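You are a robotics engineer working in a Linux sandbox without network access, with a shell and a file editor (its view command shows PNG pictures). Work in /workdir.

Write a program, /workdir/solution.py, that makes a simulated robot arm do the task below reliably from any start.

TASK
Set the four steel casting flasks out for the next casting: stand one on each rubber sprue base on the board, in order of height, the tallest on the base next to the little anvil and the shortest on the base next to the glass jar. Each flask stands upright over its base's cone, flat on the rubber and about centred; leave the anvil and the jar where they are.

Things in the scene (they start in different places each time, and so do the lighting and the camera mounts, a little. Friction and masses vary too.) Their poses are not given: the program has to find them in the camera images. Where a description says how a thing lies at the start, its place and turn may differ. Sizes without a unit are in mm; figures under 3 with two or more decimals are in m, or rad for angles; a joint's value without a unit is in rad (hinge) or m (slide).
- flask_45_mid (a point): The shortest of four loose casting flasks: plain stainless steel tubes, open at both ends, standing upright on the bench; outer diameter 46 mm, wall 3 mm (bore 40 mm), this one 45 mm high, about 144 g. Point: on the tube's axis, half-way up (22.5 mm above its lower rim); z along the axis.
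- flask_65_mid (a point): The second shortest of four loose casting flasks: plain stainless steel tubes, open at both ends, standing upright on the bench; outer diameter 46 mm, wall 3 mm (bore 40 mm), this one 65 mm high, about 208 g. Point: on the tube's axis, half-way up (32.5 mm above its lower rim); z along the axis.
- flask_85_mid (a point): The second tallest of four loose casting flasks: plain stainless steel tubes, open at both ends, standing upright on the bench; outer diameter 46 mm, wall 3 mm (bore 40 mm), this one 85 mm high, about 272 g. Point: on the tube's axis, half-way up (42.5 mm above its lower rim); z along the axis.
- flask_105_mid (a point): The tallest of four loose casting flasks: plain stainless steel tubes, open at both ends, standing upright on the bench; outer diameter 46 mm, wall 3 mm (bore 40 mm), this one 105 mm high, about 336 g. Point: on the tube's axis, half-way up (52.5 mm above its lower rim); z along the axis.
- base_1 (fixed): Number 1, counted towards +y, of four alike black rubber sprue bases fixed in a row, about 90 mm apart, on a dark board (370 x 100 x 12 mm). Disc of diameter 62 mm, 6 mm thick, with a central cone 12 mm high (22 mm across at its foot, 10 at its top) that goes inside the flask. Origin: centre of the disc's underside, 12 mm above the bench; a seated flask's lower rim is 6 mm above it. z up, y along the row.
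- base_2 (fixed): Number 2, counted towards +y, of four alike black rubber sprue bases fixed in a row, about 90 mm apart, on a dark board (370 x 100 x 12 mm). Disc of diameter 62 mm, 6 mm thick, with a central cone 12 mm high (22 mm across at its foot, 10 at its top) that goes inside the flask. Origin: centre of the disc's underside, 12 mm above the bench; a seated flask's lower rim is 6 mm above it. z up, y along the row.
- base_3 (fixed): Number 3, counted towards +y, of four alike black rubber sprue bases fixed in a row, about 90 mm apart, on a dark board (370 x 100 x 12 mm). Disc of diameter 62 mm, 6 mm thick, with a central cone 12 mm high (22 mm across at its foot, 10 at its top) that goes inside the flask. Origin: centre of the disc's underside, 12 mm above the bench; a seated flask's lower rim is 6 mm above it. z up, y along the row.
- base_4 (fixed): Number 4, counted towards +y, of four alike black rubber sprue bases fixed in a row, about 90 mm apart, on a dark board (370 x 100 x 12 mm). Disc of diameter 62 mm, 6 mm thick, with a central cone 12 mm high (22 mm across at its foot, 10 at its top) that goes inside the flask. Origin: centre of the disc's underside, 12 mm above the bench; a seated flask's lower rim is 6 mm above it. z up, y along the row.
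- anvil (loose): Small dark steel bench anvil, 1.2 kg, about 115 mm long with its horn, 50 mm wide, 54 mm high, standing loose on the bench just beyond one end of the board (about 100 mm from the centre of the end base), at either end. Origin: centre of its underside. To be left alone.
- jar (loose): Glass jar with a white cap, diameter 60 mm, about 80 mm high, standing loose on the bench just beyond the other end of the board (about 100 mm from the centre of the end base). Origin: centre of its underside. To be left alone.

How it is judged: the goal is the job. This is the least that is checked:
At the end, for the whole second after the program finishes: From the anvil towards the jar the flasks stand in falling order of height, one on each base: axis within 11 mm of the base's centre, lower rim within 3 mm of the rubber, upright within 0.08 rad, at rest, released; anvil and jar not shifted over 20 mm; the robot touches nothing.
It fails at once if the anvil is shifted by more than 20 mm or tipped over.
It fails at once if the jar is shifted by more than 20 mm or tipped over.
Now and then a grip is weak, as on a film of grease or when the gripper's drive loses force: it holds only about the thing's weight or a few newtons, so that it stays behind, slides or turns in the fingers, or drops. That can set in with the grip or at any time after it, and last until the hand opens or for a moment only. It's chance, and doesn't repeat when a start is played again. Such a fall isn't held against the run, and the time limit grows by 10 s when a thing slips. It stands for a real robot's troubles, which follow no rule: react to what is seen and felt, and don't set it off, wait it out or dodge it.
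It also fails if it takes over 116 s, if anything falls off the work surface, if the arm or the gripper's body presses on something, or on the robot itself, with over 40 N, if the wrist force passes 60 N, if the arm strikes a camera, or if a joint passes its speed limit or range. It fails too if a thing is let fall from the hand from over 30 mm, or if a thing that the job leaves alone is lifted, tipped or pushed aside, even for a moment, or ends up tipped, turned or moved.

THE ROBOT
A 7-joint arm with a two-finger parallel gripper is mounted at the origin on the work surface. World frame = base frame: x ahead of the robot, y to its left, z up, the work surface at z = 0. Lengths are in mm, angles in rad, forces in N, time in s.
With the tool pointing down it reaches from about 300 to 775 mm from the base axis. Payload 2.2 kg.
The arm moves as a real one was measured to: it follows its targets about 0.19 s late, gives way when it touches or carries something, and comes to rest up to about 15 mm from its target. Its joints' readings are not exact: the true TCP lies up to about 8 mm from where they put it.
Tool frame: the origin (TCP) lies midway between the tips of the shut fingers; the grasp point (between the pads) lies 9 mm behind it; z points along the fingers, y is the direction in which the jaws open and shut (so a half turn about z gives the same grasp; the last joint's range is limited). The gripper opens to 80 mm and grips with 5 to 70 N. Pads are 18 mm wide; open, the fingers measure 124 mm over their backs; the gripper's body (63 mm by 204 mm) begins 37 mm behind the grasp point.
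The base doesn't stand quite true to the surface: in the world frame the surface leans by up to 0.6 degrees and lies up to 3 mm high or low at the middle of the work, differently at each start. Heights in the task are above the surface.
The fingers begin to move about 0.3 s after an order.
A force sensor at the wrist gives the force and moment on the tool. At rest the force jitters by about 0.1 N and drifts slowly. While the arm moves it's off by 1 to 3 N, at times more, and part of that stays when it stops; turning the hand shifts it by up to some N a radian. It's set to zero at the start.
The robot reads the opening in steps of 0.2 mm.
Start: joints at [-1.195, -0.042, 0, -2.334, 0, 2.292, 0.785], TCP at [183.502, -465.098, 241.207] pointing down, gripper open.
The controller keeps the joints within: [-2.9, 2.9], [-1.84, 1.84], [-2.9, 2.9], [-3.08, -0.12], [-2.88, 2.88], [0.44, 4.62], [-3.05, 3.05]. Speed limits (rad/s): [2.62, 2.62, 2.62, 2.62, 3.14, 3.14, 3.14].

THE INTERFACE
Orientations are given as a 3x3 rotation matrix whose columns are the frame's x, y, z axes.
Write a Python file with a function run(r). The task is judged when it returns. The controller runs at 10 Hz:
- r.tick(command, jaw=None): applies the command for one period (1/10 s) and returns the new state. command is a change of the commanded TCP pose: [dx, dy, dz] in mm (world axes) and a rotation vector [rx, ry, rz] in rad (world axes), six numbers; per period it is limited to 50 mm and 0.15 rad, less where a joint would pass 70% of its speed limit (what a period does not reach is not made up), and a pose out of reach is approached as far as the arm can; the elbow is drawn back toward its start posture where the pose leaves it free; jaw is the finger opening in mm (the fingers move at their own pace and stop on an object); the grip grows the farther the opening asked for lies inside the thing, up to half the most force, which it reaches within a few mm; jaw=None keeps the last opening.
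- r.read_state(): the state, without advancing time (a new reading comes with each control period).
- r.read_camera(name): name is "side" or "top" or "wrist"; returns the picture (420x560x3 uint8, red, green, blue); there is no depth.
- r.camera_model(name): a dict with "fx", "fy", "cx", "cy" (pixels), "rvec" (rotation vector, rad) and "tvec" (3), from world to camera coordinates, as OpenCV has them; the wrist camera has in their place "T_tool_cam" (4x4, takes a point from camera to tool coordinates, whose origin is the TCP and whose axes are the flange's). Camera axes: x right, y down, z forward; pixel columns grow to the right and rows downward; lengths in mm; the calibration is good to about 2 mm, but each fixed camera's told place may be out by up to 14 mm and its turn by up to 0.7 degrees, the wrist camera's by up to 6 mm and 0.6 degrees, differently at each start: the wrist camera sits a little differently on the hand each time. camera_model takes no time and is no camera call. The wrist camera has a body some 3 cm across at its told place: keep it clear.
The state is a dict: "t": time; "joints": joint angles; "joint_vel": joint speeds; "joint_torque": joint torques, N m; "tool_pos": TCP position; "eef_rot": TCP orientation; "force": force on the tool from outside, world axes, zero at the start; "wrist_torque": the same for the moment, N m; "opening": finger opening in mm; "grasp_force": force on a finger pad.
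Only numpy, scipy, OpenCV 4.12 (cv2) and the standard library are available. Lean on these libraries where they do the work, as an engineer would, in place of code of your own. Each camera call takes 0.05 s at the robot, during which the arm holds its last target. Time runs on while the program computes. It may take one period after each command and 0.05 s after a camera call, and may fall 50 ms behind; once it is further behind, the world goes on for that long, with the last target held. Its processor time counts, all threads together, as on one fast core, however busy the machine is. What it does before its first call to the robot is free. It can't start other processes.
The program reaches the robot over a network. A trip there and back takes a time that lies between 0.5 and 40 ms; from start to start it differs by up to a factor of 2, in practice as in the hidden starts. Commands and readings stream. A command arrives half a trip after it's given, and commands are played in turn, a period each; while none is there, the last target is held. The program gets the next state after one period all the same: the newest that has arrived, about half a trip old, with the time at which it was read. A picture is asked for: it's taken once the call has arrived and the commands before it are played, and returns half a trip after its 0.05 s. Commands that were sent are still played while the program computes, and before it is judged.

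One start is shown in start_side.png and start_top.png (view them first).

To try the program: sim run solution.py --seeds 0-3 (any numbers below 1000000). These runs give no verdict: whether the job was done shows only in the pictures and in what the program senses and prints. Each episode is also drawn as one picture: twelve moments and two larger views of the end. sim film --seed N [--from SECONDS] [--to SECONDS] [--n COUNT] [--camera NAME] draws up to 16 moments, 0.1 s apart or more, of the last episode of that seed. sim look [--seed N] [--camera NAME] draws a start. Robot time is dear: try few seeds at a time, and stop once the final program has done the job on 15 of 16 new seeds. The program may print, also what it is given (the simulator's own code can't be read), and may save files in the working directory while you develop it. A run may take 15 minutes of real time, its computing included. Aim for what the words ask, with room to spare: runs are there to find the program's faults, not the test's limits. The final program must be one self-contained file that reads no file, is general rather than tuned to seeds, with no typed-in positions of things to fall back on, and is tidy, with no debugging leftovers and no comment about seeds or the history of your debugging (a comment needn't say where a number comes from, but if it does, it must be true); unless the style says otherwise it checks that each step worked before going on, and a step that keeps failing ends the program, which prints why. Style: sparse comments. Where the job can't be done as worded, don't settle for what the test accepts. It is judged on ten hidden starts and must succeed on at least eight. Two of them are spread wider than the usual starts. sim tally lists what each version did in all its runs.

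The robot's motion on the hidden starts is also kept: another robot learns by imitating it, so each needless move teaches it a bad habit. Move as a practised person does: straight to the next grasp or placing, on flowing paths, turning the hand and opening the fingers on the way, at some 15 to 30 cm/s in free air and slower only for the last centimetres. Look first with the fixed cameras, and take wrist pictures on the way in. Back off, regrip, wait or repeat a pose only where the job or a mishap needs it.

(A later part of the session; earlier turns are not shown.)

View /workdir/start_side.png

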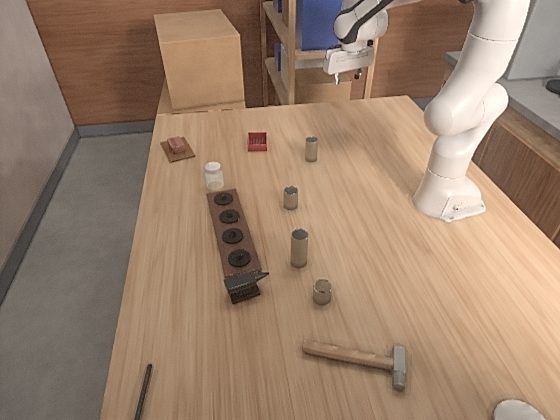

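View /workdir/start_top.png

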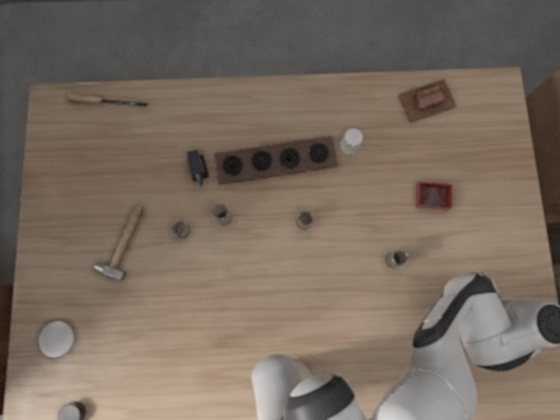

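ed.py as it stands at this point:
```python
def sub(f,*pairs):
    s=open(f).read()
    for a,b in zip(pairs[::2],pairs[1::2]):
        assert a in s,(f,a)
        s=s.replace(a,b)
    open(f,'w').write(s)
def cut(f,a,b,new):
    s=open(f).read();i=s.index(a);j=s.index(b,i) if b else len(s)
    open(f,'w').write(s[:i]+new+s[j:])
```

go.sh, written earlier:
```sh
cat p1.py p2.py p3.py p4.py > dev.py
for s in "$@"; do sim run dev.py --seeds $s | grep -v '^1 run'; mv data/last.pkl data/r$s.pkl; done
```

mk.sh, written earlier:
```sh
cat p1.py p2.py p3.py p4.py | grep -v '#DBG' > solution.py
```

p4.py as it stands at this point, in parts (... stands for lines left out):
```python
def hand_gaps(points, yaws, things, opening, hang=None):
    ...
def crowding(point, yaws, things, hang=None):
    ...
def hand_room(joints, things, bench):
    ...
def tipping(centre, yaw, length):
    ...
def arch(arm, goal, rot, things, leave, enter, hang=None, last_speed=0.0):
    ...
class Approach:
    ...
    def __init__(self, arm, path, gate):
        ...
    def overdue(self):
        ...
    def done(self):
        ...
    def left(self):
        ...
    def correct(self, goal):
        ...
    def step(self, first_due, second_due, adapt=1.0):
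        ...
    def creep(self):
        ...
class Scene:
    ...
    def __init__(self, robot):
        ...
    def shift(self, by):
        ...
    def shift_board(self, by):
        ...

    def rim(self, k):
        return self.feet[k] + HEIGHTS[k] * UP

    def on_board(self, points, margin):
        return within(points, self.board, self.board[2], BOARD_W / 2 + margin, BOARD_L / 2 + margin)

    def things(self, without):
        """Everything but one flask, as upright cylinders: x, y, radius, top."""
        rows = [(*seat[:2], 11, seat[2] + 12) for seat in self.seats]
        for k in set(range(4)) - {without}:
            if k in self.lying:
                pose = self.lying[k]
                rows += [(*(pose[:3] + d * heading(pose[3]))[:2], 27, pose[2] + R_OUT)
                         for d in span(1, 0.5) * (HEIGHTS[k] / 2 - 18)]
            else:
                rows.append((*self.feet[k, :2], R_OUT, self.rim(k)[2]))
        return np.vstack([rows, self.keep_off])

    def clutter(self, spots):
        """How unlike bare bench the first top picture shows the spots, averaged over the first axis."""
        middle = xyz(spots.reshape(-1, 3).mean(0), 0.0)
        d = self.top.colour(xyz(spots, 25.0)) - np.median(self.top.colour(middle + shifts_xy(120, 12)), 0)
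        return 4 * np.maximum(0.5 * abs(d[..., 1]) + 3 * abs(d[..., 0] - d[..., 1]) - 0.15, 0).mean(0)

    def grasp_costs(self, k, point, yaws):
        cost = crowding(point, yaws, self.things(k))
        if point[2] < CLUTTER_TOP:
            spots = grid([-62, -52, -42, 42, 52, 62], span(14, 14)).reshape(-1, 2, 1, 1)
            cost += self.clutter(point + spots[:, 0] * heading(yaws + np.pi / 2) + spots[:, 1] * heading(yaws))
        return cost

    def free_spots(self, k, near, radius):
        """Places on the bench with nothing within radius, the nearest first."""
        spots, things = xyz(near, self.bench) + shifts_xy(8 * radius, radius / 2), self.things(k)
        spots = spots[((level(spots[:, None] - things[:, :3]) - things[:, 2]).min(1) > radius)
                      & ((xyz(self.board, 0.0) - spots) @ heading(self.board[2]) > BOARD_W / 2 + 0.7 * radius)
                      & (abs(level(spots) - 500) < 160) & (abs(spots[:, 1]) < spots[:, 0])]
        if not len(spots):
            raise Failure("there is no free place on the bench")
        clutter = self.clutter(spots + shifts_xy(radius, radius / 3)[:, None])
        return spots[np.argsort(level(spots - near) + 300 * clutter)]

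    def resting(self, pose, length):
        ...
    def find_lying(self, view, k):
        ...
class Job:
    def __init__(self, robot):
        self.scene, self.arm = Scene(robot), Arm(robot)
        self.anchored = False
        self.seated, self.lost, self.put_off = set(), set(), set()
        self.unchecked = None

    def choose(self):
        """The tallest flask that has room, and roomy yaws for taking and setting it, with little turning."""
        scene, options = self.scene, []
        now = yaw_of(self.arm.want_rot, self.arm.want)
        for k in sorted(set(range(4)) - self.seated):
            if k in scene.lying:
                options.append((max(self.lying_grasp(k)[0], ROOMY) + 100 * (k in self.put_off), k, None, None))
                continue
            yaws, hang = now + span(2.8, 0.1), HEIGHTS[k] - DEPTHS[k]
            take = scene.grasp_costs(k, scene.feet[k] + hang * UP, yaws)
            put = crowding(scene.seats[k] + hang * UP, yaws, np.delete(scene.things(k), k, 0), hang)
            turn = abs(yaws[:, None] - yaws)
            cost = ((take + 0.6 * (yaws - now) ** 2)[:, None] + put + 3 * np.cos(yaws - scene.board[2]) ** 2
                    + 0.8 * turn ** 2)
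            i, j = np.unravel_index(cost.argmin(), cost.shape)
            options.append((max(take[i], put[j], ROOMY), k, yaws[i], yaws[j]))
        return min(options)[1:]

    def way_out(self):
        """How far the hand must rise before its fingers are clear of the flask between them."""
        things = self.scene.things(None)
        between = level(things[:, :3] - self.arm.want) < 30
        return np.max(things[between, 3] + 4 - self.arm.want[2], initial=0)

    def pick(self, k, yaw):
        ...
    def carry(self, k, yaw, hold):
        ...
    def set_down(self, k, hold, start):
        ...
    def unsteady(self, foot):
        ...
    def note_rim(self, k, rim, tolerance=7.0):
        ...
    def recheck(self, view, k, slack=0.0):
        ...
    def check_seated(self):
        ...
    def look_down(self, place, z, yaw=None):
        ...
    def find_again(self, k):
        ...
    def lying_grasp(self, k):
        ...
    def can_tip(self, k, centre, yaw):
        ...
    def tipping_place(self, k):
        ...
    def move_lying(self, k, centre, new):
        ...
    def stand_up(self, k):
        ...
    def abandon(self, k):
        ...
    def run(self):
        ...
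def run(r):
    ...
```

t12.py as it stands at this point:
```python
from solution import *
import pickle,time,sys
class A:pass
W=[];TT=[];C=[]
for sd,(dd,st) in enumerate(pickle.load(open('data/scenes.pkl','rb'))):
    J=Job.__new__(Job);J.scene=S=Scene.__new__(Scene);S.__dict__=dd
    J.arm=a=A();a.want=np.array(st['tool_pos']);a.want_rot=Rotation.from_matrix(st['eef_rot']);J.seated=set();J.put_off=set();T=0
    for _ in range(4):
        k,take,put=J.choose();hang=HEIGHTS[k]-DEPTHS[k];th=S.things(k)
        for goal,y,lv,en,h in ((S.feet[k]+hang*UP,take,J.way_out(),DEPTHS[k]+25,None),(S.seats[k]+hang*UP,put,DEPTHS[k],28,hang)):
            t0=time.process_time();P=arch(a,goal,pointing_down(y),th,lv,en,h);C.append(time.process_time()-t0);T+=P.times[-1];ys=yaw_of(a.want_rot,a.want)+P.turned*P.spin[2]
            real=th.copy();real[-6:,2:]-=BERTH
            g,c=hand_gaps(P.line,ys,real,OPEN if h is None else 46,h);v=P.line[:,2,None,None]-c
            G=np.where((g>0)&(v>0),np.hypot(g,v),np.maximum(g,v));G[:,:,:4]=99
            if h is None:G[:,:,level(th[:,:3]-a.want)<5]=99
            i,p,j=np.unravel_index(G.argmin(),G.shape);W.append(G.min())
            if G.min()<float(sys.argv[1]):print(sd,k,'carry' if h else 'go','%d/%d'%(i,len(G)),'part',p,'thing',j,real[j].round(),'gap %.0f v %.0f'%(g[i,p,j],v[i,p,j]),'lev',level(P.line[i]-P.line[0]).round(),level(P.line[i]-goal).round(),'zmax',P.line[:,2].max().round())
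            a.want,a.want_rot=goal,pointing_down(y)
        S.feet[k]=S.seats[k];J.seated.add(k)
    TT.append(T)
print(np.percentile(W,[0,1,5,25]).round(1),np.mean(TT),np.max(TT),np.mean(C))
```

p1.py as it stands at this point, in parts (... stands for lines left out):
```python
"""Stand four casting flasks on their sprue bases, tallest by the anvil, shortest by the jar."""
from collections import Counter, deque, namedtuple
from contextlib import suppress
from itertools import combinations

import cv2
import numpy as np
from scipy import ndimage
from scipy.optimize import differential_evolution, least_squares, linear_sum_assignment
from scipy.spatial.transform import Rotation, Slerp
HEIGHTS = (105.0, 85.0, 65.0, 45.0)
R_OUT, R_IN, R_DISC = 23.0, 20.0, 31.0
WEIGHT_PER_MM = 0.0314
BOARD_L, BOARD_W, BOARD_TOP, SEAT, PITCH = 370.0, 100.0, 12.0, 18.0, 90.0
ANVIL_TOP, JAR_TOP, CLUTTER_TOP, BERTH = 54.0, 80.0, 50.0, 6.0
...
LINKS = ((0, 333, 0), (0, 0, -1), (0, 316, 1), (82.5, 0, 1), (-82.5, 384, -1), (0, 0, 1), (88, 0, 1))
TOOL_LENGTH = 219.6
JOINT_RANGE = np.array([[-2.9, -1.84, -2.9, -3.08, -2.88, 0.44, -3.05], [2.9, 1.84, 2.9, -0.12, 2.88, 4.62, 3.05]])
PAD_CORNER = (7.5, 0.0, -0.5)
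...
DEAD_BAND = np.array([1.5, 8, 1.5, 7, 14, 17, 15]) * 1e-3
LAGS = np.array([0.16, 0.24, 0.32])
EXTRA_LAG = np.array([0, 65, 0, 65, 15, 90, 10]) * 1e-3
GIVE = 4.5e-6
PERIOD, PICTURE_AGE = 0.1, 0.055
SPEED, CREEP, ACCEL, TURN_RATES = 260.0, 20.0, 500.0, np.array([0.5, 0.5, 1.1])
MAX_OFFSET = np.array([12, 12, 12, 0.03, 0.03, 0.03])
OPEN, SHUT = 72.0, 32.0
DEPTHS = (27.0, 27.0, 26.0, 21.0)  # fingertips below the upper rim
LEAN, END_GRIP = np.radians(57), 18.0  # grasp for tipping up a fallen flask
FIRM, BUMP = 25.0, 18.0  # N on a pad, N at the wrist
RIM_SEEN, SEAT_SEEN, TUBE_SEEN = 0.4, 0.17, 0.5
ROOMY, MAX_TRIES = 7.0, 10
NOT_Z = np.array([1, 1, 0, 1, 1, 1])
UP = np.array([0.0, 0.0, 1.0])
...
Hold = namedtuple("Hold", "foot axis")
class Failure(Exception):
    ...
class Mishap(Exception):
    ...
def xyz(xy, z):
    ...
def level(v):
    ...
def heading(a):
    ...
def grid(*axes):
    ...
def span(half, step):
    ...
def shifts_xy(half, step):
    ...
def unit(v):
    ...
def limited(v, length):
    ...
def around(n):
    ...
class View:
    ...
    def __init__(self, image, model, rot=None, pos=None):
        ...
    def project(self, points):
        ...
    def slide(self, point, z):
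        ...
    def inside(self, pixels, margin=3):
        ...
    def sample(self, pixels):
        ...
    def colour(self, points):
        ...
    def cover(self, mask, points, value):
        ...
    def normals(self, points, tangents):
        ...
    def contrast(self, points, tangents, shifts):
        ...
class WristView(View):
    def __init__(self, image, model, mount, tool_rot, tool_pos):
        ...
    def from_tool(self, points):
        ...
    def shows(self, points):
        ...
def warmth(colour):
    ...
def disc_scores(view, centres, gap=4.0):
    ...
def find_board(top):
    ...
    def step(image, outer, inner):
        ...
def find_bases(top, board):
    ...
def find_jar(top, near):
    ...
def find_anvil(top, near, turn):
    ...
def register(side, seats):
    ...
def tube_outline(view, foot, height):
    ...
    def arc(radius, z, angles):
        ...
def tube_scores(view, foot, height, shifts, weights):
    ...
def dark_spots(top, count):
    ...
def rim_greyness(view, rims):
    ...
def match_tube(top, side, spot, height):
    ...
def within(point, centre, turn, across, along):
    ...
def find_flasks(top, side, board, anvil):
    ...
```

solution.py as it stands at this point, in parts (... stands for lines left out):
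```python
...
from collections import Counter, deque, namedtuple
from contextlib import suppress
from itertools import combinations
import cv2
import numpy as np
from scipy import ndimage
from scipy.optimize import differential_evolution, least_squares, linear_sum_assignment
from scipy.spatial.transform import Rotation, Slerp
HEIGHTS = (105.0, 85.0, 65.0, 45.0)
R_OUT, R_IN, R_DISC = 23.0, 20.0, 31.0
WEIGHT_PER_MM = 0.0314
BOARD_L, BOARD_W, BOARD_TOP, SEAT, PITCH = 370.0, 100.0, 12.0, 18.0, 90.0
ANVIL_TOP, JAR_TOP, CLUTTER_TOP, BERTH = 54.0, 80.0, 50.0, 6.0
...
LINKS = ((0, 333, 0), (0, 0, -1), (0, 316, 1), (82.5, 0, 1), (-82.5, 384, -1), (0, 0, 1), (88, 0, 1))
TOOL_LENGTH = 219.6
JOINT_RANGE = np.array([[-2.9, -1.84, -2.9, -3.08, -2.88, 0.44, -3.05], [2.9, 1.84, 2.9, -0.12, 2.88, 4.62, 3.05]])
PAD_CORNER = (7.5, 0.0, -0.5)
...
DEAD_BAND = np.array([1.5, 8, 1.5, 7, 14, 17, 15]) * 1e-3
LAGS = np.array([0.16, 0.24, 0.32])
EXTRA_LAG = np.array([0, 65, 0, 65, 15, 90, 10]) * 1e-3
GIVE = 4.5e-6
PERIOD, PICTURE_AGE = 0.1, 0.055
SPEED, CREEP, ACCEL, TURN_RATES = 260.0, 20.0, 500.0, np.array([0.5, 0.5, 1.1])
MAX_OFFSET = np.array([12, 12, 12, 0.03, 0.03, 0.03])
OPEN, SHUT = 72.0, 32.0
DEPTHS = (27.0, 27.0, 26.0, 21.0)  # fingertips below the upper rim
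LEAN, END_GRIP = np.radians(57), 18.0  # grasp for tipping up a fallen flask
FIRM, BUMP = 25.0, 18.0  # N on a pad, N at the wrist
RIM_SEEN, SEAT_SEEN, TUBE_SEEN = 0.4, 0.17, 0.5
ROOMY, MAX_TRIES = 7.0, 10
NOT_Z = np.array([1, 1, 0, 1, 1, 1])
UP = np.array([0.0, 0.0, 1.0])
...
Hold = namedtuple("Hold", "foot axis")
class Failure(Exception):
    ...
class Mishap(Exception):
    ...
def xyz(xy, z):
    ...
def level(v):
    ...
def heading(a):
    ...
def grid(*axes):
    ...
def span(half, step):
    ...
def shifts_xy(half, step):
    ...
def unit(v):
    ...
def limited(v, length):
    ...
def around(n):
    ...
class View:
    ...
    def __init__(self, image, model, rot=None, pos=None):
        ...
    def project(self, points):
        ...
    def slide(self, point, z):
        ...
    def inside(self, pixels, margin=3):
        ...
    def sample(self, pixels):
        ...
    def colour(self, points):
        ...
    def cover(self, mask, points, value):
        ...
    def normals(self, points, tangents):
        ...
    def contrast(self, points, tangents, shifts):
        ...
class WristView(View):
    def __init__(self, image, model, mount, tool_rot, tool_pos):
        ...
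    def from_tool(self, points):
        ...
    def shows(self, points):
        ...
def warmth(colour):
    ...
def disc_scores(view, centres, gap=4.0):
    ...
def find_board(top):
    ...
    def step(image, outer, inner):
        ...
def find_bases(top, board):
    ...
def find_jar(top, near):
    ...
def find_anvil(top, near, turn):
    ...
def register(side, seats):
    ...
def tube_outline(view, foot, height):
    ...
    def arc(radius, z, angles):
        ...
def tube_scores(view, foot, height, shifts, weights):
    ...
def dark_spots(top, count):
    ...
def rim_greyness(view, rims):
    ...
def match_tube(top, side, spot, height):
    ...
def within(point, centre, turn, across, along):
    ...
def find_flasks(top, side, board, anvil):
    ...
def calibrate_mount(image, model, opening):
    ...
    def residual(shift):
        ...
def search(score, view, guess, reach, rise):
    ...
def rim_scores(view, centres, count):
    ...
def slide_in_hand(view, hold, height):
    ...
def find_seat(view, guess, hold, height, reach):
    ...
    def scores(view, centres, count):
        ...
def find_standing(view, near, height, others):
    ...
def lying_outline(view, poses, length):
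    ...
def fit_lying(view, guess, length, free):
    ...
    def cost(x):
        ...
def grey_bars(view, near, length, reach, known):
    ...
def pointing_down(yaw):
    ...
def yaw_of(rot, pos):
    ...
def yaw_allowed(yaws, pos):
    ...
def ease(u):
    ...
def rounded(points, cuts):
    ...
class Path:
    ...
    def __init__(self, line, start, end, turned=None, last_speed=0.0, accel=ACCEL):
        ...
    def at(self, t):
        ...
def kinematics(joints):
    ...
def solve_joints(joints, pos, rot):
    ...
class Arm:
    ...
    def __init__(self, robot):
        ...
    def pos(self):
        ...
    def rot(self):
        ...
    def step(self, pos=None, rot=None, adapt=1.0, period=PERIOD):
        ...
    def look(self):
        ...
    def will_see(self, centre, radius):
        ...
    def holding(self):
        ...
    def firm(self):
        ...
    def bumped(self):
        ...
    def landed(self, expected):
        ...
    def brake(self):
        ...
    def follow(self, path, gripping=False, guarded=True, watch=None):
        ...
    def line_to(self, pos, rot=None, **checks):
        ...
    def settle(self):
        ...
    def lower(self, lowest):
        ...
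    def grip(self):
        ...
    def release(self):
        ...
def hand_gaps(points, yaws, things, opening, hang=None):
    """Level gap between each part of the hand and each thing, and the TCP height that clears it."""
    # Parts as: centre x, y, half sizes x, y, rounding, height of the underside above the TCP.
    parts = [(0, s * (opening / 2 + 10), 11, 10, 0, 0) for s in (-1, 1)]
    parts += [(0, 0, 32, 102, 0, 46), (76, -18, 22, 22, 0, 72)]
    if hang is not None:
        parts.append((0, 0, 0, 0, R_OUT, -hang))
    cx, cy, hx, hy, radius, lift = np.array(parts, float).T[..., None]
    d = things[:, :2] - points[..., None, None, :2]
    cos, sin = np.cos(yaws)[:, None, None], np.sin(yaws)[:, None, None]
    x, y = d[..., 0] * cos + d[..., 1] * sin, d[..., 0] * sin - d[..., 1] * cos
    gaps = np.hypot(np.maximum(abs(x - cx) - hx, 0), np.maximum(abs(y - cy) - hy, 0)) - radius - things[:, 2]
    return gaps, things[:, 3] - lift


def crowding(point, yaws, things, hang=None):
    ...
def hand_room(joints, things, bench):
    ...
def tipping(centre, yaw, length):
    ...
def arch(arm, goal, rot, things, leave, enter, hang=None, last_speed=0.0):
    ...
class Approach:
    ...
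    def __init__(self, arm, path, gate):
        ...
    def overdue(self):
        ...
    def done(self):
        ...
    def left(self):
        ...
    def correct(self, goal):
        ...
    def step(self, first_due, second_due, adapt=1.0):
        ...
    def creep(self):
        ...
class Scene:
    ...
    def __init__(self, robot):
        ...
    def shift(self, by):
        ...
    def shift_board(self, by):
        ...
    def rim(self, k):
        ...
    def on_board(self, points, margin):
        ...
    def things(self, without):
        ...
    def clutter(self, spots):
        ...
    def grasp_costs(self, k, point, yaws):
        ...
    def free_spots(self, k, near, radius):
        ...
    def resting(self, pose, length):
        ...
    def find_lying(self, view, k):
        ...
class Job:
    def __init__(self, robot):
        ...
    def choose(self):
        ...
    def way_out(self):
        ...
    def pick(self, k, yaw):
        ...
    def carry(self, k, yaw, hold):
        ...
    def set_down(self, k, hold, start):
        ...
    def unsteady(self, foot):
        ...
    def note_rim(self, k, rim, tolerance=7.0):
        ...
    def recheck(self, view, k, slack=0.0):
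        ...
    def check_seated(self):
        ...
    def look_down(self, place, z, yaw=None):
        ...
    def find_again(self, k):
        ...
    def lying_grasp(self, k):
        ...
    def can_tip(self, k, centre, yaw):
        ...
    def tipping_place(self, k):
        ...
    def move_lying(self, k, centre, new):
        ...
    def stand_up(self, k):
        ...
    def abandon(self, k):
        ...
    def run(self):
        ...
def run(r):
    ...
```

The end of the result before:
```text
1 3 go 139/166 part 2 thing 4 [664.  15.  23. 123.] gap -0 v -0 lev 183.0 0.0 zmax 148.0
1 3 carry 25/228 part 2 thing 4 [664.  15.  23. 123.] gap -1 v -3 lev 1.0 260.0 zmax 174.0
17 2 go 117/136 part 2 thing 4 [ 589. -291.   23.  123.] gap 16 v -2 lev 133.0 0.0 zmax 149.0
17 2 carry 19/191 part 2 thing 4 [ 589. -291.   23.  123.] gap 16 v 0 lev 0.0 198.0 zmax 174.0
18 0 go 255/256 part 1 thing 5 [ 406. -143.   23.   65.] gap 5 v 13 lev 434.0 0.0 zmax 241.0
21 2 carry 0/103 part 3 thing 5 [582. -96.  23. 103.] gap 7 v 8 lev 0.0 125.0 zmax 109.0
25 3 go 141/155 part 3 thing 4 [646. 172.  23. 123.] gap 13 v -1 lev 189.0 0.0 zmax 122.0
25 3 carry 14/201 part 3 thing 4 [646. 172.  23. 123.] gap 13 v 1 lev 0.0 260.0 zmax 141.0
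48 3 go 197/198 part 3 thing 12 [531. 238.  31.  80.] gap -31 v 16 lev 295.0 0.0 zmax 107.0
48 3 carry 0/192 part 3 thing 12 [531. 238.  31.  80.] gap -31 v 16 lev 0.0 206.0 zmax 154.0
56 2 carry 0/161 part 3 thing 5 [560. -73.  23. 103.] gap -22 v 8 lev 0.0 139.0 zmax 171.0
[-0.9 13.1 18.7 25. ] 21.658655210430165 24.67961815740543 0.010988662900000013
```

```bash
cd /workdir && python3 - <<'E'
from ed import *
sub('p4.py','now + span(2.8, 0.1)','now + span(4.0, 0.1)')
E
bash mk.sh; python3 t12.py 19
```

```text
0 3 go 108/323 part 0 thing 4 [630. -82.  23. 123.] gap -0 v 19 lev 158.0 333.0 zmax 148.0
1 3 go 139/166 part 2 thing 4 [664.  15.  23. 123.] gap -0 v -0 lev 183.0 0.0 zmax 148.0
1 3 carry 25/228 part 2 thing 4 [664.  15.  23. 123.] gap -1 v -3 lev 1.0 260.0 zmax 174.0
5 2 carry 0/196 part 2 thing 5 [643. -14.  23. 103.] gap 17 v -18 lev 0.0 208.0 zmax 174.0
7 3 go 85/223 part 0 thing 5 [679. -43.  23. 103.] gap 1 v 19 lev 123.0 201.0 zmax 122.0
8 2 go 92/257 part 0 thing 4 [626.   6.  23. 123.] gap 0 v 19 lev 136.0 251.0 zmax 142.0
8 3 go 85/162 part 0 thing 5 [611.  93.  23. 103.] gap 1 v 18 lev 125.0 80.0 zmax 122.0
9 2 go 89/193 part 0 thing 4 [629. -91.  23. 123.] gap -1 v 18 lev 131.0 129.0 zmax 142.0
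12 2 go 80/180 part 0 thing 4 [ 647. -122.   23.  123.] gap 0 v 19 lev 113.0 121.0 zmax 142.0
13 3 go 81/183 part 0 thing 5 [578. 163.  23. 103.] gap 0 v 19 lev 116.0 130.0 zmax 122.0
14 3 go 86/240 part 0 thing 5 [659.  25.  23. 103.] gap 1 v 19 lev 126.0 234.0 zmax 122.0
15 1 carry 0/101 part 3 thing 4 [ 539. -145.   23.  123.] gap 17 v 7 lev 0.0 118.0 zmax 128.0
15 2 go 84/184 part 0 thing 4 [ 539. -145.   23.  123.] gap -1 v 18 lev 121.0 120.0 zmax 142.0
16 3 go 96/195 part 0 thing 5 [624. -42.  23. 103.] gap -0 v 18 lev 146.0 124.0 zmax 122.0
17 2 go 117/136 part 2 thing 4 [ 589. -291.   23.  123.] gap 16 v -2 lev 133.0 0.0 zmax 149.0
17 2 carry 19/191 part 2 thing 4 [ 589. -291.   23.  123.] gap 16 v 0 lev 0.0 198.0 zmax 174.0
18 0 go 255/256 part 1 thing 5 [ 406. -143.   23.   65.] gap 5 v 13 lev 434.0 0.0 zmax 241.0
20 3 go 108/324 part 0 thing 4 [600. -33.  23. 123.] gap 0 v 19 lev 158.0 335.0 zmax 148.0
21 2 carry 0/103 part 3 thing 5 [582. -96.  23. 103.] gap 7 v 8 lev 0.0 125.0 zmax 109.0
22 2 go 84/232 part 0 thing 4 [620. -74.  23. 123.] gap -0 v 19 lev 121.0 217.0 zmax 142.0
25 3 go 141/155 part 3 thing 4 [646. 172.  23. 123.] gap 13 v -1 lev 189.0 0.0 zmax 122.0
25 3 carry 14/201 part 3 thing 4 [646. 172.  23. 123.] gap 13 v 1 lev 0.0 260.0 zmax 141.0
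30 3 go 87/210 part 0 thing 5 [ 602. -101.   23.  103.] gap 0 v 19 lev 128.0 172.0 zmax 122.0
31 3 go 73/154 part 0 thing 5 [629. 104.  23. 103.] gap 1 v 18 lev 100.0 88.0 zmax 122.0
31 3 carry 27/203 part 2 thing 4 [626. 192.  23. 123.] gap 18 v 1 lev 6.0 259.0 zmax 141.0
33 2 go 78/212 part 0 thing 4 [643. -75.  23. 123.] gap -0 v 19 lev 108.0 188.0 zmax 142.0
35 3 go 85/236 part 0 thing 5 [668.  18.  23. 103.] gap 1 v 19 lev 124.0 228.0 zmax 122.0
39 3 go 78/212 part 0 thing 5 [638. -88.  23. 103.] gap 1 v 19 lev 110.0 194.0 zmax 122.0
48 3 go 197/198 part 3 thing 12 [531. 238.  31.  80.] gap -31 v 16 lev 295.0 0.0 zmax 107.0
48 3 carry 0/192 part 3 thing 12 [531. 238.  31.  80.] gap -31 v 16 lev 0.0 206.0 zmax 154.0
51 2 go 105/111 part 3 thing 4 [ 625. -167.   23.  123.] gap 17 v -2 lev 114.0 0.0 zmax 127.0
51 2 carry 0/169 part 3 thing 4 [ 625. -167.   23.  123.] gap 17 v -12 lev 0.0 154.0 zmax 172.0
52 3 go 94/219 part 0 thing 5 [ 679. -113.   23.  103.] gap 1 v 19 lev 142.0 175.0 zmax 122.0
56 2 carry 0/161 part 3 thing 5 [560. -73.  23. 103.] gap -22 v 8 lev 0.0 139.0 zmax 171.0
57 3 go 105/309 part 0 thing 4 [673. -86.  23. 123.] gap 1 v 19 lev 152.0 311.0 zmax 148.0
[-0.9 13.1 18.7 25. ] 21.64867217394168 24.679618157405432 0.009385257935416653
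```

```bash
cd /workdir && cat > t13.py <<'E'
from solution import *
import pickle
np.set_printoptions(precision=1,suppress=True,linewidth=160)
dd,st=pickle.load(open('data/scenes.pkl','rb'))[1]
S=Scene.__new__(Scene);S.__dict__=dd
print(S.feet,S.seats,S.keep_off,S.board)
S.feet[:3]=S.seats[:3]
y=np.arange(-2,3.7,.2);p=S.feet[3]+24*UP
g,c=hand_gaps(p,y,S.things(3),OPEN)
print(np.column_stack([y,S.grasp_costs(3,p,y),np.maximum(g,2*(p[2]-c)).min(2)]))
E
python3 t13.py
```

```text
[[ 508.9  342.3    0. ]
 [ 478.8   41.6    0. ]
 [ 398.6 -179.2    0. ]
 [ 559.8   26.8    0. ]] [[663.6  15.2  18. ]
 [647.5 103.7  18. ]
 [636.3 193.3  18. ]
 [621.2 280.8  18. ]] [[642.2 -86.   33.   60. ]
 [657.6 -85.3  33.   60. ]
 [673.  -84.6  33.   60. ]
 [688.4 -83.9  33.   60. ]
 [703.8 -83.2  33.   60. ]
 [617.3 383.2  37.   86. ]] [634.4 150.    0.2]
[[  -2.  1398.4   25.3  103.9  -22.4   72. ]
 [  -1.8  377.9   24.7  110.5  -21.4   68.9]
 [  -1.6  370.6   25.   116.3  -21.    55.5]
 [  -1.4  411.1   24.8  114.4  -23.    42.2]
 [  -1.2  216.3   29.2  110.3  -12.    29.8]
 [  -1.   183.    36.6  102.9   -9.7   18. ]
 [  -0.8  167.3   37.5   95.4   -8.5    3.3]
 [  -0.6  246.5   36.7   87.7  -12.   -14. ]
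 [  -0.4  369.3   40.1   76.9   -4.   -20.9]
 [  -0.2  296.9   47.    66.7   15.6  -17. ]
 [  -0.   238.    56.4   58.2   20.   -13.5]
 [   0.2  120.8   67.2   52.2   20.    -4.7]
 [   0.4  191.4   76.7   49.6   20.   -10.3]
 [   0.6  126.7   84.    46.1   20.    -5.2]
 [   0.8  113.4   91.5   36.2    8.9   -4. ]
 [   1.   169.7   98.9   28.5   -8.7    8.5]
 [   1.2  411.   105.9   24.6  -23.    27.1]
 [   1.4  367.3  112.2   25.2  -20.8   46.3]
 [   1.6  384.   116.4   24.5  -21.7   62.8]
 [   1.8  354.2  113.5   25.6  -20.1   75.8]
 [   2.   234.   108.2   31.3  -13.2   86.6]
 [   2.2  171.9  100.7   37.1   -8.9   97.2]
 [   2.4  174.5   93.2   36.9   -9.1  107.2]
 [   2.6  235.1   84.7   37.3  -13.3  116.5]
 [   2.8   59.8   73.8   41.8    1.8  124.8]
 [   3.     1.2   64.    49.6   20.9  129.9]
 [   3.2    1.4   56.2   59.5   20.   118. ]
 [   3.4    1.4   51.1   70.4   20.   105.2]
 [   3.6    1.4   49.6   78.8   20.    91.9]]
```

```bash
cd /workdir && sed -i "s/'zmax',P.line\[:,2\].max().round())/'zmax',P.line[:,2].max().round(),'yaw %.1f %.1f'%(ys[0],ys[-1]),J.seated)/" t12.py && python3 t12.py 16
```

```text
1 3 go 139/166 part 2 thing 4 [664.  15.  23. 123.] gap -0 v -0 lev 183.0 0.0 zmax 148.0 yaw -1.4 0.9 {0, 1, 2}
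1 3 carry 25/228 part 2 thing 4 [664.  15.  23. 123.] gap -1 v -3 lev 1.0 260.0 zmax 174.0 yaw 0.9 1.6 {0, 1, 2}
17 2 carry 19/191 part 2 thing 4 [ 589. -291.   23.  123.] gap 16 v 0 lev 0.0 198.0 zmax 174.0 yaw -2.5 -1.8 {0, 1}
18 0 go 255/256 part 1 thing 5 [ 406. -143.   23.   65.] gap 5 v 13 lev 434.0 0.0 zmax 241.0 yaw -1.2 -1.5 set()
21 2 carry 0/103 part 3 thing 5 [582. -96.  23. 103.] gap 7 v 8 lev 0.0 125.0 zmax 109.0 yaw -1.1 -1.6 {0, 1}
25 3 go 141/155 part 3 thing 4 [646. 172.  23. 123.] gap 13 v -1 lev 189.0 0.0 zmax 122.0 yaw -1.6 0.5 {0, 1, 2}
25 3 carry 14/201 part 3 thing 4 [646. 172.  23. 123.] gap 13 v 1 lev 0.0 260.0 zmax 141.0 yaw 0.5 1.5 {0, 1, 2}
56 2 carry 0/161 part 3 thing 5 [560. -73.  23. 103.] gap -22 v 8 lev 0.0 139.0 zmax 171.0 yaw -0.2 -1.2 {0, 1}
[-0.9 13.1 18.7 25. ] 21.64867217394168 24.679618157405432 0.010946042924999986
```

```bash
cd /workdir && python3 - <<'E'
from ed import *
s=open('p4.py').read()
a=s.index('    def choose(self):');b=s.index('    def way_out(self):')
s=s[:a]+'''    def choose(self):
        """The next flask and, if it stands, the yaws for taking and setting it."""
        scene = self.scene
        options = [(max(self.lying_grasp(k)[0], ROOMY) + 100 * (k in self.put_off), k, None, None) for k in scene.lying]
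        standing = frozenset(range(4)) - self.seated - set(scene.lying)
        if standing:
            tightness, *move = scene.first_move(standing, yaw_of(self.arm.want_rot, self.arm.want))
            options.append((max(tightness, ROOMY), *move))
        return min(options)[1:]

'''+s[b:]
open('p4.py','w').write(s)
sub('p4.py','''    def things(self, without):
        """Everything but one flask, as upright cylinders: x, y, radius, top."""''','''    def things(self, without, moved=()):
        """Everything but one flask, the moved ones on their bases, as upright cylinders: x, y, radius, top."""''')
sub('p4.py','''                rows.append((*self.feet[k, :2], R_OUT, self.rim(k)[2]))''','''                x, y, z = (self.seats if k in moved else self.feet)[k]
                rows.append((x, y, R_OUT, z + HEIGHTS[k]))''')
sub('p4.py','''    def grasp_costs(self, k, point, yaws):
        cost = crowding(point, yaws, self.things(k))''','''    def grasp_costs(self, k, point, yaws, moved=()):
        cost = crowding(point, yaws, self.things(k, moved))''')
sub('p4.py','''    def free_spots(self''','''    def first_move(self, flasks, yaw):
        """Tightness, flask and two yaws that begin the roomiest order with little turning, tall ones first."""
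        yaws = yaw + span(6.0, 0.12)
        yaws = yaws[abs(yaws - np.pi / 4) < 3.4]
        turn = (yaws[:, None] - yaws) ** 2
        now = abs(yaws - yaw).argmin()
        moves = []

        @lru_cache(None)
        def effort(left):
            totals = []
            for k in left:
                hang, moved = HEIGHTS[k] - DEPTHS[k], flasks - left
                take = self.grasp_costs(k, self.feet[k] + hang * UP, yaws, moved)
                put = crowding(self.seats[k] + hang * UP, yaws, np.delete(self.things(k, moved), k, 0), hang)
                onward = 0.8 * turn + put + 3 * np.cos(yaws - self.board[2]) ** 2 + effort(left - {k})
                total = 0.6 * turn + take + onward.min(1) + 5 * (k > min(left))
                totals.append(total.min(1))
                if not moved:
                    i = total[now].argmin()
                    j = onward[i].argmin()
                    moves.append((total[now, i], max(take[i], put[j]), k, yaws[i], yaws[j]))
            return np.min(totals, 0) if left else 0.0

        effort(flasks)
        return min(moves)[1:]

    def free_spots(self''')
sub('p1.py','from itertools','from functools import lru_cache\nfrom itertools')
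E
sed -i 's/k,take,put=J.choose();/t1=time.process_time();k,take,put=J.choose();CH.append(time.process_time()-t1);O.append(k);Y.append((take-yaw_of(a.want_rot,a.want),put-take,np.cos(put-S.board[2])));/; s/^W=\[\]/CH=[];O=[];Y=[];W=[]/' t12.py
echo 'print(np.reshape(CH,(-1,4)).mean(0),Counter(map(str,np.reshape(O,(-1,4)))),np.percentile(np.abs(Y),[50,90,100],axis=0));print([(i,o) for i,o in enumerate(np.reshape(O,(-1,4)).tolist()) if o!=[0,1,2,3]])' >> t12.py
bash mk.sh; python3 t12.py 17
```

```text
1 1 go 146/147 part 1 thing 6 [560.  27.  23.  45.] gap 2 v 13 lev 187.0 0.0 zmax 147.0 yaw 1.4 1.6 {0}
18 0 go 255/256 part 1 thing 5 [ 406. -143.   23.   65.] gap 6 v 13 lev 434.0 0.0 zmax 241.0 yaw -1.2 -1.4 set()
51 2 go 105/111 part 3 thing 4 [ 625. -167.   23.  123.] gap 17 v -2 lev 114.0 0.0 zmax 127.0 yaw -1.6 -0.8 {0, 1}
51 2 carry 0/169 part 3 thing 4 [ 625. -167.   23.  123.] gap 17 v -12 lev 0.0 154.0 zmax 172.0 yaw -0.8 -1.6 {0, 1}
56 2 carry 0/161 part 3 thing 5 [560. -73.  23. 103.] gap -23 v 8 lev 0.0 139.0 zmax 171.0 yaw -0.2 -1.2 {0, 1}
[ 8.  17.2 18.9 25. ] 21.609717027941265 24.64845797523427 0.010405285518750003
[0.01603259 0.00707808 0.00323337 0.00107435] Counter({'[0 1 2 3]': 60}) [[0.12       0.12       0.07571949]
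 [0.6        0.6        0.19454214]
 [1.56       1.08       0.38554029]]
[]
```

```bash
cd /workdir && sed -i 's/(76, -18, 22, 22, 0, 72)/(76, -18, 22, 22, 0, 67)/' p4.py && bash mk.sh; python3 t12.py 15; python3 -m pyflakes solution.py; awk 'length>120' solution.py; bash go.sh 17 1 56
```

```text
1 1 go 146/147 part 1 thing 6 [560.  27.  23.  45.] gap 2 v 13 lev 187.0 0.0 zmax 147.0 yaw 1.4 1.6 {0}
18 0 go 255/256 part 1 thing 5 [ 406. -143.   23.   65.] gap 6 v 13 lev 434.0 0.0 zmax 241.0 yaw -1.2 -1.4 set()
[13.2 17.3 18.9 21. ] 21.618862056252496 24.64845797523427 0.010967284410416651
[0.01690984 0.00747272 0.0033311  0.00112665] Counter({'[0 1 2 3]': 59, '[2 0 1 3]': 1}) [[0.12       0.12       0.07571919]
 [0.6        0.6        0.18473197]
 [1.56       1.08       0.31057051]]
[(56, [2, 0, 1, 3])]
seed 17: ran (34.99 s, 0.41 s of it while the program computed)
  peaks (forces smoothed over 0.04 s; joint_speed as a share of its limit): {'wrist_N': 7.2, 'joint_speed': 0.47}
  printed:
    flask 0 [467.5  22.8   0. ] -1.44 -1.56
      rim 0 3.2 [ 31.6 105.8] [482.2  21.2 106. ] [14.7 -1.6  1. ] 0.93
      rim 0 3.8 [ 4.9 35.2] [482.4  24.3 108. ] [0.2 3.1 2. ] 0.99
      grip 5.0 [ 0.3 -0.7  1.1] [-0.7 -0.8  3.6]
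      seat 0 7.0 [32.7 54.2] [ 604.6 -299.5   21. ] [  2.2 -10.8   0. ] 0.63 
      seat 0 7.4 [ 8.7 31. ] [ 603.6 -300.    21. ] [-1.  -0.5  0. ] 0.62 
      down 8.4 [-0.8  1.1 -0.4] [-1.   0.7 -1. ]
    flask 1 [480.2 114.2   3. ] 0.12 1.44
      CHECK 0 9.5 [-1.7  3.4 -2.5] 0.96
      rim 1 11.5 [24.3 77.7] [481.2 109.7  85.5] [ 1.  -4.5 -2.5] 0.76
      rim 1 11.8 [ 5. 40.] [480.1 111.6  87. ] [-1.1  1.8  1.5] 0.72
      grip 13.0 [ 2.1 -0.8  2.3] [-0.7 -1.4  2.4]
      seat 1 15.2 [29.5 55.2] [ 617.  -206.1   20.8] [3. 4. 0.] 0.63 
      seat 1 15.6 [ 2.7 32.4] [ 615.8 -206.4   20.8] [-1.2 -0.2  0. ] 0.67 
      down 16.6 [-0.1  1.  -0.9] [-1.2 -1.  -0.3]
    flask 2 [ 504.6 -276.1    3. ] 2.88 1.80
      CHECK 1 17.7 [-2.5  3.4 -0.5] 0.82
      rim 2 18.5 [69.3 85.4] [ 504.8 -287.9   64.5] [  0.2 -11.8  -3.5] 0.85
      rim 2 19.5 [ 5.1 32.4] [ 505.7 -286.    66. ] [0.9 1.9 1.5] 0.87
      grip 20.7 [ 0.2 -1.   1.9] [ 1.  -0.9  0.7]
      seat 2 22.7 [ 44.3 116.8] [ 615.4 -117.    20.2] [-0.8  0.5  0. ] 0.59 
      seat 2 23.4 [ 3.4 28.3] [ 616.7 -115.3   20.2] [1.2 1.8 0. ] 0.71 
      down 24.4 [ 0.7 -1.2  1. ] [-1.3 -1.5  1.1]
    flask 3 [487.9 232.7   3. ] 1.68 1.68
      CHECK 2 25.5 [-0.  -0.8 -1.5] 0.80
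      rim 3 27.0 [27.6 74.5] [488.8 232.   48.5] [ 1.  -0.6  0.5] 0.83
      rim 3 27.4 [ 3.2 40.9] [487.5 233.9  50. ] [-1.4  1.9  1.5] 0.80
      grip 28.6 [ 0.9 -1.   3. ] [-0.  -1.4  0.5]
      seat 3 30.7 [32.1 93.7] [632.1 -23.9  20.8] [0.  0.5 0. ] 0.63 
      seat 3 31.4 [ 1.9 26.2] [630.1 -23.4  20.8] [-2.   0.5  0. ] 0.70 
      down 32.2 [-0.   0.7  1.7] [-0.8 -1.8 -0. ]
      CHECK 3 33.2 [-0.  2. -1.] 0.82
    All four flasks stand on their bases, [3.8 4.2 0.8 2. ] mm off centre.
seed 17 drawn, picture: /workdir/pics/film_113_17.png
seed 1: ran (39.03 s, 0.45 s of it while the program computed)
  peaks (forces smoothed over 0.04 s; joint_speed as a share of its limit): {'wrist_N': 4.57, 'joint_speed': 0.46}
  printed:
    flask 0 [508.5 342.3   0. ] 0.36 1.44
      rim 0 4.5 [24.5 99.1] [524.  334.3 105. ] [15.5 -8.   0. ] 0.86
      rim 0 5.1 [ 5.  28.9] [522.9 335.9 107. ] [-1.1  1.5  2. ] 0.77
      grip 6.2 [ 0.7 -0.7  0.1] [-0.5  2.1  2.4]
      seat 0 8.3 [29.6 55.4] [682.8   2.7  20. ] [ 5.2 -6.   0. ] 0.36 
      seat 0 8.8 [ 3.9 26.4] [680.1   3.5  20. ] [-2.8  0.8  0. ] 0.44 
      down 9.7 [-0.3  0.8 -0.2] [-3.7  3.7  2.7]
    flask 1 [492.8  35.2   2. ] 1.56 1.68
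      CHECK 0 10.8 [-2.1  2.6 -1.5] 0.78
      rim 1 11.6 [37.8 81.2] [493.8  30.8  85. ] [ 1.  -4.3 -2. ] 0.82
      rim 1 12.1 [ 5.1 32.6] [492.7  33.4  87. ] [-1.1  2.6  2. ] 0.82
      grip 13.3 [ 1.  -0.3  1.1] [-1.9  3.8 -0.1]
      seat 1 14.8 [26.9 53.2] [664.5  94.8  19.9] [0.5 2.8 0. ] 0.39 
      seat 1 15.2 [ 1.2 30.9] [664.   94.   19.9] [-0.5 -0.8  0. ] 0.45 
      down 16.2 [1.  0.8 0.1] [-2.4  3.4 -0.6]
    flask 2 [ 414.6 -185.6    2. ] 1.80 1.92
      CHECK 1 17.2 [ 1.5  0.3 -2. ] 0.79
      rim 2 18.7 [37.3 81. ] [ 411.1 -192.3   66.5] [-3.5 -6.7 -0.5] 0.55
      rim 2 19.2 [ 4.4 38.6] [ 409.6 -190.2   68. ] [-1.5  2.1  1.5] 0.79
      grip 20.4 [ 2.3 -0.3  2.3] [-2.3  3.6  0.6]
      seat 2 22.9 [ 31.5 112.6] [651.6 183.3  20. ] [-1.2 -0.2  0. ] 0.35 
      seat 2 23.7 [ 2.2 27.2] [651.3 184.6  20. ] [-0.2  1.2  0. ] 0.50 
      down 24.6 [ 0.4 -1.3  0.8] [-3.7  2.2  1.3]
    flask 3 [573.8  20.3   2. ] 3.00 1.80
      CHECK 2 25.7 [ 1.6 -5.1 -4.5] 0.82
      rim 3 26.7 [ 49.6 101.7] [572.3  11.9  45.5] [-1.5 -8.4 -1.5] 0.94
      rim 3 27.4 [ 5.8 30.1] [570.7  13.7  48. ] [-1.6  1.8  2.5] 0.99
      grip 28.5 [ 1.  -0.1  1.7] [-2.8  1.1  0.7]
      WEAK 28.7 6.739214458684728 [-3.4  1.3 -0.7] 0 (np.float64(265.51374954732114), np.float64(-17.43684794996946))
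    The 45 mm flask: setting it down for a new grip.
    flask 3 [570.5  13.8   3. ] 3.00 1.80
      rim 3 31.0 [ 1.  41.9] [568.9  13.2  45.5] [-1.6 -0.7 -2.5] 0.98
      grip 32.3 [-0.4 -0.4  2.4] [-3.5  1.5  1.4]
      seat 3 34.5 [26.5 78.3] [635.  272.9  20.5] [-1.2  0.8  0. ] 0.38 
      seat 3 35.1 [ 3.6 26.7] [635.7 273.4  20.5] [0.8 0.5 0. ] 0.50 
      down 36.2 [ 0.3  0.5 -1.4] [-4.5  2.6  1.8]
      CHECK 3 37.3 [ 0.9 -2.  -3. ] 0.84
    All four flasks stand on their bases, [3.3 1.5 5.4 2.1] mm off centre.
seed 1 drawn, picture: /workdir/pics/film_114_1.png
seed 56: ran (33.51 s, 0.35 s of it while the program computed)
  peaks (forces smoothed over 0.04 s; joint_speed as a share of its limit): {'wrist_N': 5.81, 'joint_speed': 0.4}
  printed:
    flask 0 [550.7 327.3   0. ] -1.32 -1.44
      rim 0 4.4 [28.9 98.8] [550.6 330.4 104.5] [-0.1  3.1 -0.5] 0.97
      rim 0 4.9 [ 8.7 36. ] [549.6 330.8 107. ] [-1.   0.4  2.5] 0.94
      grip 6.1 [ 0.4 -0.7 -1.9] [-0.6 -0.5  2. ]
      seat 0 8.0 [27.1 65.7] [555.9  19.8  20. ] [ 4.5 -3.2  0. ] 0.42 
      seat 0 8.5 [ 5.5 28.9] [554.2  19.8  20. ] [-1.8  0.   0. ] 0.47 
      down 9.4 [-1.   0.3  1.1] [-2.9  0.4  1.7]
    flask 1 [474.9 225.8   2. ] -1.20 -1.08
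      CHECK 0 10.5 [-1.6  1.4 -1. ] 0.95
      rim 1 11.5 [23.1 77.9] [478.6 225.   85.5] [ 3.7 -0.8 -1.5] 0.85
      rim 1 11.9 [ 1.8 39.5] [477.4 226.9  87. ] [-1.2  1.9  1.5] 0.86
      grip 13.1 [ 1.3 -1.   2.6] [ 0.2 -0.6  1.1]
      seat 1 15.4 [ 35.4 130.8] [563.9 -74.5  20.6] [ 1.8 -1.8  0. ] 0.36 
      seat 1 16.2 [ 4.3 25.6] [561.9 -71.5  20.6] [-2.  3.  0.] 0.52 
      down 17.1 [-1.3  0.6  1.2] [-2.2  0.2  1.8]
    flask 2 [456.  -79.9   2. ] 0.72 1.44
      CHECK 1 18.2 [-1.5  1.7 -1.5] 0.83
      rim 2 18.8 [73.8 99.6] [457.8 -86.5  65. ] [ 1.8 -6.6 -2. ] 0.72
      rim 2 20.3 [ 3.6 37.7] [459.3 -82.9  69. ] [1.5 3.5 4. ] 0.81
      grip 21.5 [ 1.9 -0.   3. ] [-0.6  2.3 -0.8]
      seat 2 23.1 [ 30.7 106.1] [ 574.4 -160.1   21.4] [1.5 0.  0. ] 0.42 
      seat 2 23.9 [ 1.  25.4] [ 573.6 -159.1   21.4] [-0.8  1.   0. ] 0.52 
      down 24.7 [ 0.3 -0.5  1.9] [-3.3  1.9  0.4]
    flask 3 [ 414.1 -259.2    2. ] 1.56 1.68
      CHECK 2 25.8 [ 0.1  0.7 -0.5] 0.85
      rim 3 26.5 [26.9 73.4] [ 417.2 -262.8   49.5] [ 3.1 -3.5  2.5] 0.76
      rim 3 26.9 [ 4.6 40.8] [ 415.9 -262.2   50. ] [-1.3  0.6  0.5] 0.80
      grip 28.1 [ 0.8 -0.2  3. ] [-2.   2.5  0.8]
      seat 3 29.4 [37.7 52. ] [ 582.9 -250.9   22.5] [-1.8 -0.2  0. ] 0.54 
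      seat 3 29.8 [ 2.8 33. ] [ 582.6 -250.6   22.5] [-0.2  0.2  0. ] 0.53 
      down 30.7 [0.3 1.2 1.1] [-2.3  2.6  0.9]
      CHECK 3 31.7 [0.5 1.2 0. ] 0.85
    All four flasks stand on their bases, [2.1 2.3 0.7 1.3] mm off centre.
seed 56 drawn, picture: /workdir/pics/film_115_56.png
```

```bash
cd /workdir && sed -i 's/+ 5 \* (k > min(left))/+ 1.5 * (k > min(left))/' p4.py && bash mk.sh; python3 t12.py 15; bash go.sh 17 56 | grep -v -e ' grip ' 
```

```text
18 0 go 255/256 part 1 thing 5 [ 406. -143.   23.   65.] gap 6 v 13 lev 434.0 0.0 zmax 241.0 yaw -1.2 -1.4 set()
[14.5 18.7 19.4 21. ] 21.470056688334257 24.64845797523427 0.010350235204166688
[0.01613783 0.00701349 0.00320876 0.00113277] Counter({'[0 1 2 3]': 46, '[3 0 1 2]': 4, '[2 0 1 3]': 4, '[1 0 2 3]': 3, '[0 2 1 3]': 1, '[3 1 0 2]': 1, '[0 1 3 2]': 1}) [[0.12       0.12       0.07571806]
 [0.48       0.48       0.15516128]
 [1.32       1.2        0.30105392]]
[(1, [3, 0, 1, 2]), (5, [0, 2, 1, 3]), (8, [3, 0, 1, 2]), (9, [1, 0, 2, 3]), (15, [1, 0, 2, 3]), (17, [2, 0, 1, 3]), (21, [2, 0, 1, 3]), (25, [3, 0, 1, 2]), (31, [3, 0, 1, 2]), (42, [3, 1, 0, 2]), (43, [0, 1, 3, 2]), (48, [1, 0, 2, 3]), (51, [2, 0, 1, 3]), (56, [2, 0, 1, 3])]
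seed 17: ran (33.37 s, 0.38 s of it while the program computed)
  peaks (forces smoothed over 0.04 s; joint_speed as a share of its limit): {'wrist_N': 5.23, 'joint_speed': 0.26}
  printed:
    flask 2 [ 489.7 -277.5    0. ] -1.32 -1.56
      rim 2 2.4 [ 36.5 111.4] [ 503.1 -287.6   64. ] [ 13.4 -10.1  -1. ] 0.87
      rim 2 3.1 [ 4.6 28.3] [ 503.8 -284.4   65.5] [0.7 3.2 1.5] 0.97
      seat 2 5.7 [26.1 51.7] [ 615.1 -116.1   18.5] [2.8 2.2 0. ] 0.67 
      seat 2 6.1 [ 3.  29.7] [ 614.9 -115.8   18.5] [-0.2  0.2  0. ] 0.66 
      down 7.0 [-0.1 -1.6  2. ] [-0.7 -0.1  0.6]
    flask 0 [481.6  16.    0.5] -1.68 -1.68
      CHECK 2 8.1 [-1.2 -2.8  0. ] 0.93
      rim 0 8.8 [30.6 73.2] [482.6  22.  105.5] [1. 6. 0.] 0.98
      rim 0 9.2 [ 5.3 42. ] [482.9  24.  107.5] [0.4 2.  2. ] 0.97
      seat 0 12.8 [26.3 78.3] [ 603.6 -300.3   19.7] [-0.5 -5.8  0. ] 0.55 
      seat 0 13.4 [ 3.  24.9] [ 603.6 -299.8   19.7] [0.  0.5 0. ] 0.62 
      down 14.3 [-1.1  2.1  0.2] [-1.7  1.4  1. ]
    flask 1 [479.4 105.9   0.5] -1.68 -1.68
      CHECK 0 15.4 [-2.   4.6 -2. ] 0.96
      rim 1 17.2 [19.6 74.4] [480.5 111.5  87. ] [1.2 5.6 1.5] 0.98
      rim 1 17.4 [ 8.4 42.7] [480.1 112.9  88.5] [-0.4  1.4  1.5] 0.98
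      seat 1 20.9 [30.8 90.3] [ 614.2 -208.2   19.8] [0.2 1.8 0. ] 0.54 
      seat 1 21.6 [ 3.5 23.8] [ 614.  -206.9   19.8] [-0.2  1.2  0. ] 0.67 
      down 22.4 [0.  1.6 0.9] [-1.1  0.5 -0.2]
    flask 3 [487.1 224.4   0.5] -1.56 -1.56
      CHECK 1 23.5 [-0.7  3.4 -1.5] 0.95
      rim 3 25.4 [15.8 68. ] [487.3 232.3  49. ] [0.3 7.9 3.5] 0.97
      rim 3 25.7 [ 9.5 36.9] [486.7 234.4  49.5] [-0.7  2.1  0.5] 0.98
      seat 3 29.0 [34.6 95.1] [629.8 -25.   20.4] [0.  2.2 0. ] 0.54 
      seat 3 29.6 [ 2.1 27.5] [629.  -24.2  20.4] [-0.8  0.8  0. ] 0.65 
      down 30.5 [0.1 0.7 1.3] [-0.3  0.3  1. ]
      CHECK 3 31.5 [-1.   0.8  0. ] 0.94
    All four flasks stand on their bases, [5.  3.5 3.  1.2] mm off centre.
seed 17 drawn, picture: /workdir/pics/film_116_17.png
seed 56: ran (32.02 s, 0.46 s of it while the program computed)
  peaks (forces smoothed over 0.04 s; joint_speed as a share of its limit): {'wrist_N': 4.83, 'joint_speed': 0.26}
  printed:
    flask 2 [457.1 -83.4   0. ] -1.20 -1.44
      rim 2 3.0 [ 21.9 104.5] [458.5 -84.9  65.5] [ 1.3 -1.5  0.5] 0.91
      rim 2 3.6 [ 4.1 31.4] [458.6 -83.1  69. ] [0.2 1.8 3.5] 0.90
      seat 2 5.8 [35.4 52.1] [ 573.5 -160.8   22. ] [0.5 0.5 0. ] 0.45 
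      seat 2 6.2 [ 2.5 29.8] [ 573.  -161.3   22. ] [-0.5 -0.5  0. ] 0.49 
      down 7.1 [-0.9 -0.4  1.1] [-2.   0.2  1.3]
    flask 0 [552.2 327.6   4. ] -1.44 -1.44
      CHECK 2 8.2 [-0.9 -0.  -1.5] 0.94
      rim 0 10.2 [24.7 73.6] [549.4 328.8 105. ] [-2.8  1.2 -4. ] 0.97
      rim 0 10.6 [ 5.3 33.6] [549.5 330.4 107.5] [0.2 1.5 2.5] 0.96
      seat 0 13.8 [28.1 66.8] [556.   19.3  22.6] [ 2.  -0.5  0. ] 0.44 
      seat 0 14.3 [ 5.2 23.9] [554.5  19.3  22.6] [-1.5  0.   0. ] 0.49 
      down 15.1 [-1.5  0.3  2. ] [-2.3 -0.9  2.6]
    flask 1 [477.5 222.6   4. ] -1.44 -1.44
      CHECK 0 16.1 [-3.4  1.5 -4.5] 0.94
      rim 1 17.1 [19.5 75. ] [478.5 224.9  85.5] [ 1.   2.3 -3.5] 0.90
      rim 1 17.5 [ 4.7 34.6] [477.5 227.   87.5] [-1.   2.1  2. ] 0.93
      seat 1 21.0 [ 36.1 131. ] [563.5 -75.   23.8] [ 1.  -1.8  0. ] 0.37 
      seat 1 21.9 [ 3.9 26.5] [561.7 -72.2  23.8] [-1.8  2.8  0. ] 0.48 
      down 22.9 [-0.3  1.4 -1.5] [-3.1  0.4  1.5]
    flask 3 [ 416.7 -262.4    4. ] -1.44 -1.44
      CHECK 1 24.0 [-0.8  3.  -3.5] 0.93
      rim 3 24.9 [33.3 79.1] [ 416.7 -265.2   49. ] [ 0.  -2.8  0. ] 0.84
      rim 3 25.4 [ 2.7 32.5] [ 415.7 -263.7   49. ] [-1.   1.5  0. ] 0.89
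      seat 3 27.8 [36.9 52.3] [ 582.2 -253.3   22.9] [-1.5 -1.   0. ] 0.47 
      seat 3 28.2 [ 2.9 33.3] [ 582.5 -252.8   22.9] [0.2 0.5 0. ] 0.46 
      down 29.2 [ 0.5  0.9 -0.4] [-1.8  0.4  1.2]
      CHECK 3 30.2 [-0.2  1.6 -1.5] 0.97
    All four flasks stand on their bases, [3.7 3.1 0.9 1.6] mm off centre.
seed 56 drawn, picture: /workdir/pics/film_117_56.png
```

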